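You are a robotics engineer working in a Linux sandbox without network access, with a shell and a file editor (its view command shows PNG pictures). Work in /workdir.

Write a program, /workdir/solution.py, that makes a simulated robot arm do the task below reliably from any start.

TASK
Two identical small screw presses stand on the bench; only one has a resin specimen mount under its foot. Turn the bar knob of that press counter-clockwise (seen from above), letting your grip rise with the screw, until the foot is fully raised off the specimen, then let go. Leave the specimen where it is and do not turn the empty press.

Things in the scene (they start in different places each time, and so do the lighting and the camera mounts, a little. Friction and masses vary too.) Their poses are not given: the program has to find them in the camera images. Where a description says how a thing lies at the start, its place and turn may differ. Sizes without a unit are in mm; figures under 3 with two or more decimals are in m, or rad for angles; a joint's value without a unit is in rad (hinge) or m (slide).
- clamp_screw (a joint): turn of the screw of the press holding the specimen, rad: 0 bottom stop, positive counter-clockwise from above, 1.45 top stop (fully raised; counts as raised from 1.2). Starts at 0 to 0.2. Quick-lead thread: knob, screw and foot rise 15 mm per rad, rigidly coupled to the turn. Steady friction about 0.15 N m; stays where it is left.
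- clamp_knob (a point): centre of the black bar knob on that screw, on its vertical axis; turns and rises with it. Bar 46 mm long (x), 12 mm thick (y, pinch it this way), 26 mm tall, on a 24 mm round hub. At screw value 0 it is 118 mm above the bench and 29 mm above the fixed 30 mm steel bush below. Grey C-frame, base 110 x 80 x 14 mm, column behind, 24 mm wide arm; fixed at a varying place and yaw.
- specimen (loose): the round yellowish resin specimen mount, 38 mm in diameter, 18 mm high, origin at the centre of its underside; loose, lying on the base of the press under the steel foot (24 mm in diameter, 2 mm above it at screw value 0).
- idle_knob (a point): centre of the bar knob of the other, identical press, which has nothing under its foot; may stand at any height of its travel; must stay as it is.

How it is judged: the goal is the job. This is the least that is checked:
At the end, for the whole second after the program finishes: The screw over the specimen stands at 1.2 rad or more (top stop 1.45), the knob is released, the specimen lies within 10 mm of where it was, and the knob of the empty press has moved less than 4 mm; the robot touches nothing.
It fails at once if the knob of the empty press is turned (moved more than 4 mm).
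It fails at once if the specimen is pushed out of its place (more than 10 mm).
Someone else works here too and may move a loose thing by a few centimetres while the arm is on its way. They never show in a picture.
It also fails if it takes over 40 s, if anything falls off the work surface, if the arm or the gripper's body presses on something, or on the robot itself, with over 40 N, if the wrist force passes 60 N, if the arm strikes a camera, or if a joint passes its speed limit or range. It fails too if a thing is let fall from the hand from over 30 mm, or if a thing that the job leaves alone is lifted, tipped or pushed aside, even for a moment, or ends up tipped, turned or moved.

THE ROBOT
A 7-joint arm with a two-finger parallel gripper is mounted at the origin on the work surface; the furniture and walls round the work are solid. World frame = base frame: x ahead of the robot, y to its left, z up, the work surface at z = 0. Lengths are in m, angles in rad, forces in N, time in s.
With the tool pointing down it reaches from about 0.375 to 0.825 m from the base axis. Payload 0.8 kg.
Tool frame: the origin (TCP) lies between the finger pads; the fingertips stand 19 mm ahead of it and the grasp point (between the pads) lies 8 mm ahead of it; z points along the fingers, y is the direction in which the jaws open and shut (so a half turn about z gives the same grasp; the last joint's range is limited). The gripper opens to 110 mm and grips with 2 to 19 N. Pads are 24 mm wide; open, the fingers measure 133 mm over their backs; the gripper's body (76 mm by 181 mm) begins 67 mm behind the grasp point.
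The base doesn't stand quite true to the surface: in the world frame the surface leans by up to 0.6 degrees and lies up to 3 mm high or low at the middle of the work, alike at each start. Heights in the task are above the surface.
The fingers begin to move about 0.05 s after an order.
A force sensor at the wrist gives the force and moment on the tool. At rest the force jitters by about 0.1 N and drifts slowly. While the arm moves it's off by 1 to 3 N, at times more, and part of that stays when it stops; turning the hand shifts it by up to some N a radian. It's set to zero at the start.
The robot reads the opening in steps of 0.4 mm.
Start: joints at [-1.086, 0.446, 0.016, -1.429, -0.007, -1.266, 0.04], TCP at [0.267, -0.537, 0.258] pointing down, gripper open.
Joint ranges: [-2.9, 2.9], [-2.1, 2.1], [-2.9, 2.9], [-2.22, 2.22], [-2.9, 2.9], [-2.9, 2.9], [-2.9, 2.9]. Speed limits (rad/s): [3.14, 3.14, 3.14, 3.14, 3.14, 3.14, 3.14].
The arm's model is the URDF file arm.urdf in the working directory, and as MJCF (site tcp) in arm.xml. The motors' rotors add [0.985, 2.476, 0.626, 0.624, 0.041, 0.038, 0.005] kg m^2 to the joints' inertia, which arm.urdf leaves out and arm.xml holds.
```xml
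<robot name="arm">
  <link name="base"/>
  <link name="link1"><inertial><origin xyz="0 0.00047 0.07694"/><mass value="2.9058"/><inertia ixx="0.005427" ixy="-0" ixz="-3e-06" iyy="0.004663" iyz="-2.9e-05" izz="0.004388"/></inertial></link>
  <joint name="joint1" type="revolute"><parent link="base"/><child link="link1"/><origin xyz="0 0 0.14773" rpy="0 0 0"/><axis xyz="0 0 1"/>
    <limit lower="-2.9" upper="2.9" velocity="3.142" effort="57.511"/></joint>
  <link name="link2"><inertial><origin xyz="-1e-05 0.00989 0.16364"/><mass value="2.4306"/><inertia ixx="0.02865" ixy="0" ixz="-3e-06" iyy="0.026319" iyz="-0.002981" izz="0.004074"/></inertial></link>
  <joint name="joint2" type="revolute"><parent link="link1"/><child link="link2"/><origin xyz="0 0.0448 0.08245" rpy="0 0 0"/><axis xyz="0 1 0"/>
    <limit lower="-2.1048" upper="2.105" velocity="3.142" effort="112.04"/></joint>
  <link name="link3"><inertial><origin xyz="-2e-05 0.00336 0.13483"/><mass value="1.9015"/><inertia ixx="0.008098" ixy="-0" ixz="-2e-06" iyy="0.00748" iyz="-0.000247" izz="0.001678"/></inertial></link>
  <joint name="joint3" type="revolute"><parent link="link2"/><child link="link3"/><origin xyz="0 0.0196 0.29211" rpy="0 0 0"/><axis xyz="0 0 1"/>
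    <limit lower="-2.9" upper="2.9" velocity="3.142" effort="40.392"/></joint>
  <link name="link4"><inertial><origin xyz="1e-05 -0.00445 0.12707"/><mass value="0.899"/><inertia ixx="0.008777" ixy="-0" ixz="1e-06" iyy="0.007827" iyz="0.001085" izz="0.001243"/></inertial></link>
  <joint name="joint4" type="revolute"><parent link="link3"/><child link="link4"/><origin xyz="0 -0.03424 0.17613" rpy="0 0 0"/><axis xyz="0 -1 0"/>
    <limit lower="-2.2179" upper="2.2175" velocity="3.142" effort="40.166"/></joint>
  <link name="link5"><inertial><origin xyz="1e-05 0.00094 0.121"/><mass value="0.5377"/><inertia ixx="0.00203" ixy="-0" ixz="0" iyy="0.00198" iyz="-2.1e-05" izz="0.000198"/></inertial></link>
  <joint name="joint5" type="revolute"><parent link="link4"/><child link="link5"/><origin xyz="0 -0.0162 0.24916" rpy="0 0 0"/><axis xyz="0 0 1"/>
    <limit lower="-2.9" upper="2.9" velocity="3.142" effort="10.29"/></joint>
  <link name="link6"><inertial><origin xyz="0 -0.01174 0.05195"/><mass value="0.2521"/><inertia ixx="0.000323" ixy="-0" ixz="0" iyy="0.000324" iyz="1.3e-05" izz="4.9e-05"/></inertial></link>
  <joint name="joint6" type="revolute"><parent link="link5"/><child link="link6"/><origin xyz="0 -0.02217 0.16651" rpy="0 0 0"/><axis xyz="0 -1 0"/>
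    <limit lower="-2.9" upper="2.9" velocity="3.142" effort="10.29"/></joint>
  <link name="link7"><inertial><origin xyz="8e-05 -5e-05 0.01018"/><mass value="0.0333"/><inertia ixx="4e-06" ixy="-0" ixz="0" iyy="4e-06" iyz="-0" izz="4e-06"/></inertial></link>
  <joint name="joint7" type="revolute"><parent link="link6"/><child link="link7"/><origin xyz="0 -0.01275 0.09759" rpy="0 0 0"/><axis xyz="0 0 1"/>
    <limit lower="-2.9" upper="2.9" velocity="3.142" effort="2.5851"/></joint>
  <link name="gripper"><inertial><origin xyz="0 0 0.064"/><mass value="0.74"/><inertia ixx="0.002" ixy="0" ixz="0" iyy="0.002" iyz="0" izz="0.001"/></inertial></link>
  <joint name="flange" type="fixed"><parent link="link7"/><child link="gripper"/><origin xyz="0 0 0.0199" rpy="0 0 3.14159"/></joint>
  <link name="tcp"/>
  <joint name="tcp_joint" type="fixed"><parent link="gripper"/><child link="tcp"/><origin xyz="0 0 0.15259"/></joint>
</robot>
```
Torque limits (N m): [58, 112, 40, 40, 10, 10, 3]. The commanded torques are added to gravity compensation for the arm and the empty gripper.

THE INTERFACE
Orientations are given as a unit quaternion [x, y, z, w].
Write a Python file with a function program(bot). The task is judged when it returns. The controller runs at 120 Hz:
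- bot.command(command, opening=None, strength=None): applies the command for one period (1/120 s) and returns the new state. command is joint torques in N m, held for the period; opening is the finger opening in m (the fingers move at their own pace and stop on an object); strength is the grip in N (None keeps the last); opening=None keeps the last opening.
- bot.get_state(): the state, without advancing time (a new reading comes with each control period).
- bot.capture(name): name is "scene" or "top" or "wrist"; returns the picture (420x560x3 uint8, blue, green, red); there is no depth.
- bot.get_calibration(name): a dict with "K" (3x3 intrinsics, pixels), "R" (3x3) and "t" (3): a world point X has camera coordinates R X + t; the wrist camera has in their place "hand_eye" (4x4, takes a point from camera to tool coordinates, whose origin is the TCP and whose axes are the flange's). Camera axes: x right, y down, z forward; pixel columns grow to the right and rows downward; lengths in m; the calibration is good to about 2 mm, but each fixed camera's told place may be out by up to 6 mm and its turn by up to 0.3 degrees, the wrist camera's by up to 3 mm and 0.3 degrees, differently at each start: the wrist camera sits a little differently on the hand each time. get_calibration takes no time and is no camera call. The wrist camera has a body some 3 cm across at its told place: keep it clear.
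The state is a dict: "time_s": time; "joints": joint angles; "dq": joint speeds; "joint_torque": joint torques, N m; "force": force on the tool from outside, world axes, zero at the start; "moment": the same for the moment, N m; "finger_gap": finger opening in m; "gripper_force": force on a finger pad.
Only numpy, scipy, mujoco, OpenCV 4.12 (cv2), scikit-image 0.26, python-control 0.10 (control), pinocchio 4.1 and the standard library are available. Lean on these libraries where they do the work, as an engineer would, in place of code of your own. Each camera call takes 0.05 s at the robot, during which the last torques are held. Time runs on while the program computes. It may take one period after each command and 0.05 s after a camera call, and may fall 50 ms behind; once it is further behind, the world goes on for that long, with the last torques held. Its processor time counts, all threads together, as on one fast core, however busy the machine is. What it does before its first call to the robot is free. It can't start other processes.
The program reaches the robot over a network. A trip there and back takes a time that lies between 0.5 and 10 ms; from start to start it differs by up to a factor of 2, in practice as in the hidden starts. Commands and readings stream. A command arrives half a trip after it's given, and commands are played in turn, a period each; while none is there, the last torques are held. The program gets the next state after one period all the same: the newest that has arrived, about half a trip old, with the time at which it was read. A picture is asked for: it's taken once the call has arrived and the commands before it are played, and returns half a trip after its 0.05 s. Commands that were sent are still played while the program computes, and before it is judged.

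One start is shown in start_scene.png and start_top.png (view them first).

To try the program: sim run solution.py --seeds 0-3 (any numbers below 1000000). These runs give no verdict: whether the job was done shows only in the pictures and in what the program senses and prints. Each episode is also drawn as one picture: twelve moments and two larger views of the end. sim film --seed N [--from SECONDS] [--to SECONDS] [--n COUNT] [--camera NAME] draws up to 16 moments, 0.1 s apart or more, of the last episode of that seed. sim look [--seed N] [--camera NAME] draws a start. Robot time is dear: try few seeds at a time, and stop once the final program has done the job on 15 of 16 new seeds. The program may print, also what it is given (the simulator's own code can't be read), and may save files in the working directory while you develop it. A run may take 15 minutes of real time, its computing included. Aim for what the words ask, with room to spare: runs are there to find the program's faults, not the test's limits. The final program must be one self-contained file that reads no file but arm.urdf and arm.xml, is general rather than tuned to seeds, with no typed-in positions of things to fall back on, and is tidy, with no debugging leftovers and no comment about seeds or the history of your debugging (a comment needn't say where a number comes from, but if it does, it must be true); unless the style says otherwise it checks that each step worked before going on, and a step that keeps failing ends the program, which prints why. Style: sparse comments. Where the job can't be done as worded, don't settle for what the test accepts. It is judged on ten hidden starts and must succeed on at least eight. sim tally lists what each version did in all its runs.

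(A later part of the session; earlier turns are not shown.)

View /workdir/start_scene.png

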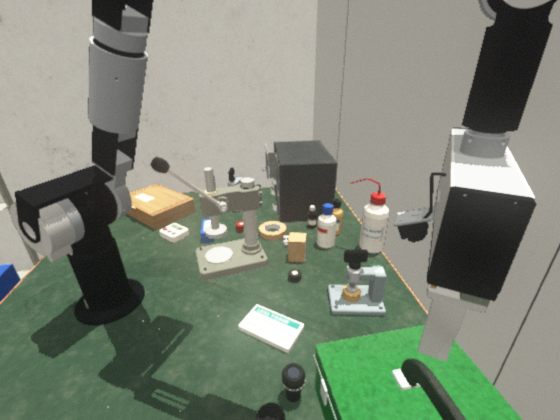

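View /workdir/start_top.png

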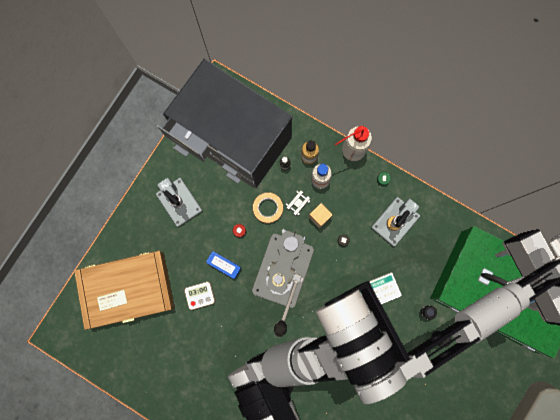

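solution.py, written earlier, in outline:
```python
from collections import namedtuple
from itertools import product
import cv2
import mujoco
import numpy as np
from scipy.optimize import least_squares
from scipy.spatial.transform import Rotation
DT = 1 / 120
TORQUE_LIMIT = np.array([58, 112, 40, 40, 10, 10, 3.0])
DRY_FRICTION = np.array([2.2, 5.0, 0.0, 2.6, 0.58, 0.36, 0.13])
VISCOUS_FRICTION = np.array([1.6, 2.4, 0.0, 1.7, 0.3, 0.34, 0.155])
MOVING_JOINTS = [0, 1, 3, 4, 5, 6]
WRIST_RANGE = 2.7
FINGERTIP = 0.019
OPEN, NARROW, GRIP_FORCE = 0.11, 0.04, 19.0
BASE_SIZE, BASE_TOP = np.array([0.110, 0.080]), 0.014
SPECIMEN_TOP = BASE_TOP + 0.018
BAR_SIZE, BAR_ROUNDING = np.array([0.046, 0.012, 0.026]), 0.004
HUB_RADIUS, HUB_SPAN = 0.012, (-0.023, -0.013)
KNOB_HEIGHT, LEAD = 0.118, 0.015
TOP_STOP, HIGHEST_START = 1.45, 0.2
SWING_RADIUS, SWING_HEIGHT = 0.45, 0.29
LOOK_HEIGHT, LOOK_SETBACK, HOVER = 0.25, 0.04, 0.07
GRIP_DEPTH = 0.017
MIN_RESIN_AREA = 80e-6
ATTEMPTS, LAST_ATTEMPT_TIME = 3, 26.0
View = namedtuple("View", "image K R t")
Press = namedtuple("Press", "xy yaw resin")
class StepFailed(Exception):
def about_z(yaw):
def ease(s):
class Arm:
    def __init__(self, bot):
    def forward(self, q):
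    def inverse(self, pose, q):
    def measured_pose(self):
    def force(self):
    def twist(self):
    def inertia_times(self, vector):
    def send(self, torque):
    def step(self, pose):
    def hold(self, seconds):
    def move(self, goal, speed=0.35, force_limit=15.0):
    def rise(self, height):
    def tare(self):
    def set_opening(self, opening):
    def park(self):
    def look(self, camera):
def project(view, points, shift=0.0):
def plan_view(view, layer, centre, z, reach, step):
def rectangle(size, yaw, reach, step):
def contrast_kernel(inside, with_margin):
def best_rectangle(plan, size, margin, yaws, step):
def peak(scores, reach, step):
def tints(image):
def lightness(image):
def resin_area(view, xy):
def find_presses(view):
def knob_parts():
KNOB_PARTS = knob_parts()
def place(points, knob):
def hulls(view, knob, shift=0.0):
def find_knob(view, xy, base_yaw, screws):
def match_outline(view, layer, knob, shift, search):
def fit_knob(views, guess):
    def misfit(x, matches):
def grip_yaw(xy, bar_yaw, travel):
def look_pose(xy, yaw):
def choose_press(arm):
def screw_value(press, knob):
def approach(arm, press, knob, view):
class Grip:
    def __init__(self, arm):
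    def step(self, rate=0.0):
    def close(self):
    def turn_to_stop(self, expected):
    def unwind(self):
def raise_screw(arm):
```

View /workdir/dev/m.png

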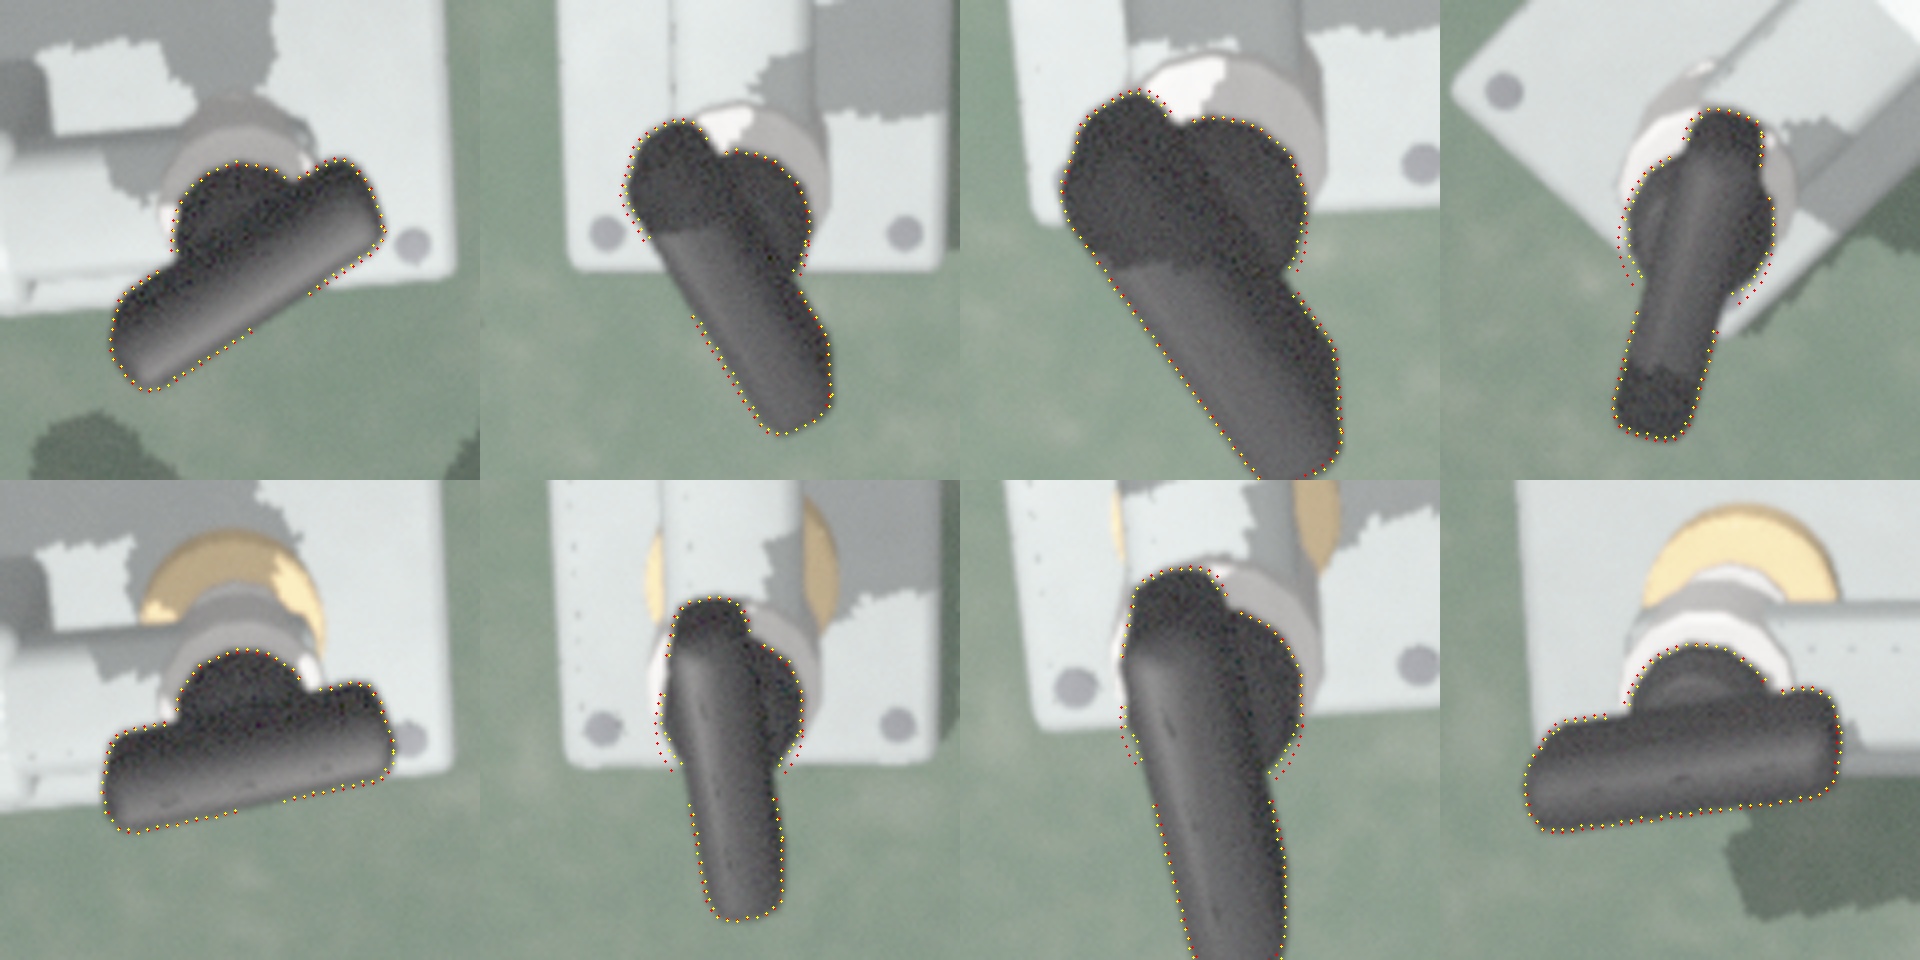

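```bash
cd /workdir; cat > dev/t_z.py <<'E'
import pickle,sys,time,cv2,numpy as np
sys.path.insert(0,'.'); import solution as S
from scipy.optimize import least_squares
from scipy.spatial.transform import Rotation as Rot
np.set_printoptions(precision=4,suppress=True,linewidth=200)
o=pickle.load(open('data/survey2.pkl','rb'))
class B:
    def get_state(s): return o['log'][0]
arm=S.Arm(B()); he=o['cal']['hand_eye']; V=[]
for im,_,q in o['views']:
    p,r=arm.forward(q); R=(r@he[:3,:3]).T; V.append(S.View(im,o['cal']['K'],R,-R@(p+r@he[:3,3])))
im=V[4].image; print('spec lit',im[160,303],'shade',im[146,285],im[146,275],'base',im[130,310],im[125,260]); y=S.tints(im)[1];print(y[160,303],y[146,285],y[130,310],y[125,260], V[7].image[157,248], S.tints(V[7].image)[1][157,248])
# feature tracks by rectifying on the bench and KLT
obs=[]
for c,vs in(((.472,-.263),range(4)),((.44,.27),range(4,8))):
    pl=[S.plan_view(V[i],cv2.cvtColor(V[i].image,cv2.COLOR_BGR2GRAY),c,.012,.09,.0004) for i in vs]
    cs=[]
    for p in pl:
        g=cv2.GaussianBlur(np.log(p.astype(np.float32)+5),(0,0),1)
        xx,yy=np.mgrid[-15:16,-15:16]; k=-(np.hypot(xx,yy)<9.5).astype(np.float32)
        r=cv2.matchTemplate(g,k,cv2.TM_CCOEFF_NORMED,mask=(np.hypot(xx,yy)<15).astype(np.float32)); r=np.nan_to_num(r); pk=[]
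        for _ in range(4):
            _,m,_,(u,v)=cv2.minMaxLoc(r)
            if m>.8:
                w=np.maximum(r[v-3:v+4,u-3:u+4]-m+.08,0); a,b=np.mgrid[-3:4,-3:4]
                pk.append(np.array(c)-.09+(np.array([v+(w*a).sum()/w.sum(),u+(w*b).sum()/w.sum()])+15)*.0004)
            cv2.circle(r,(u,v),30,0,-1)
        cs.append(pk)
    for i,pk in zip(vs,cs):
        for p in pk: obs.append((i,p,S.project(V[i],np.array([[*p,.012]]))[0]))
pts=[];ob=[]
for i,p,u in obs:
    j=[k for k,q in enumerate(pts) if np.linalg.norm(q-p)<.012]
    if not j: pts.append(p);j=[len(pts)-1]
    ob.append((i,j[0],u))
print(len(pts),[(i,j) for i,j,u in ob])
def res(x):
    r=[]
    for i,j,u in ob:
        X=np.r_[x[8+2*j:10+2*j],x[6+(i>=4)]]; c=Rot.from_rotvec(x[3:6]).apply(V[i].R@X+V[i].t)+x[:3]; c=V[i].K@c; r+=list(c[:2]/c[2]-u)
    return np.r_[r,x[:2]/.01,x[2]/.0001,x[3:6]/.01]
s=least_squares(res,np.r_[np.zeros(6),.012,.012,np.ravel(pts)],x_scale=.001,loss='soft_l1',f_scale=.5);print(s.x[:8]);print(s.x[8:].reshape(-1,2));print(s.fun.round(1))
E
python dev/t_z.py
```

```text
spec lit [76 78 77] shade [ 75 110 135] [ 73 112 136] base [196 199 189] [101  99  95]
0.0040650405 0.12686567 -0.011686143 -0.019354839 [143 217 243] 0.13236247
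8 [(0, 0), (0, 1), (0, 2), (1, 3), (1, 0), (1, 1), (1, 2), (2, 3), (2, 0), (2, 1), (3, 2), (3, 3), (4, 4), (4, 5), (5, 6), (5, 5), (5, 4), (5, 7), (6, 6), (6, 5), (6, 4), (6, 7), (7, 6), (7, 7)]
[-0.0001  0.0027  0.      0.      0.003   0.0007  0.0128  0.0098]
[[ 0.5151 -0.305 ]
 [ 0.4269 -0.2868]
 [ 0.4395 -0.226 ]
 [ 0.5277 -0.2442]
 [ 0.3955  0.2515]
 [ 0.481   0.2231]
 [ 0.5006  0.2818]
 [ 0.4152  0.3104]]
[ 0.1 -0.3  0.1 -0.1 -0.   0.1 -0.6 -0.1 -0.6 -0.1 -0.6 -0.1 -0.4 -0.   0.2  0.1  0.1 -0.   0.3  0.   0.3  0.4  0.1  0.2  0.1  0.1  0.1 -0.1  0.1  0.   0.1 -0.   0.1 -0.  -0.1  0.1 -0.  -0.  -0.1
 -0.1  0.1 -0.1 -0.1  0.1 -0.  -0.1  0.1  0.1 -0.   0.3  0.   0.   0.3  0.1]
```

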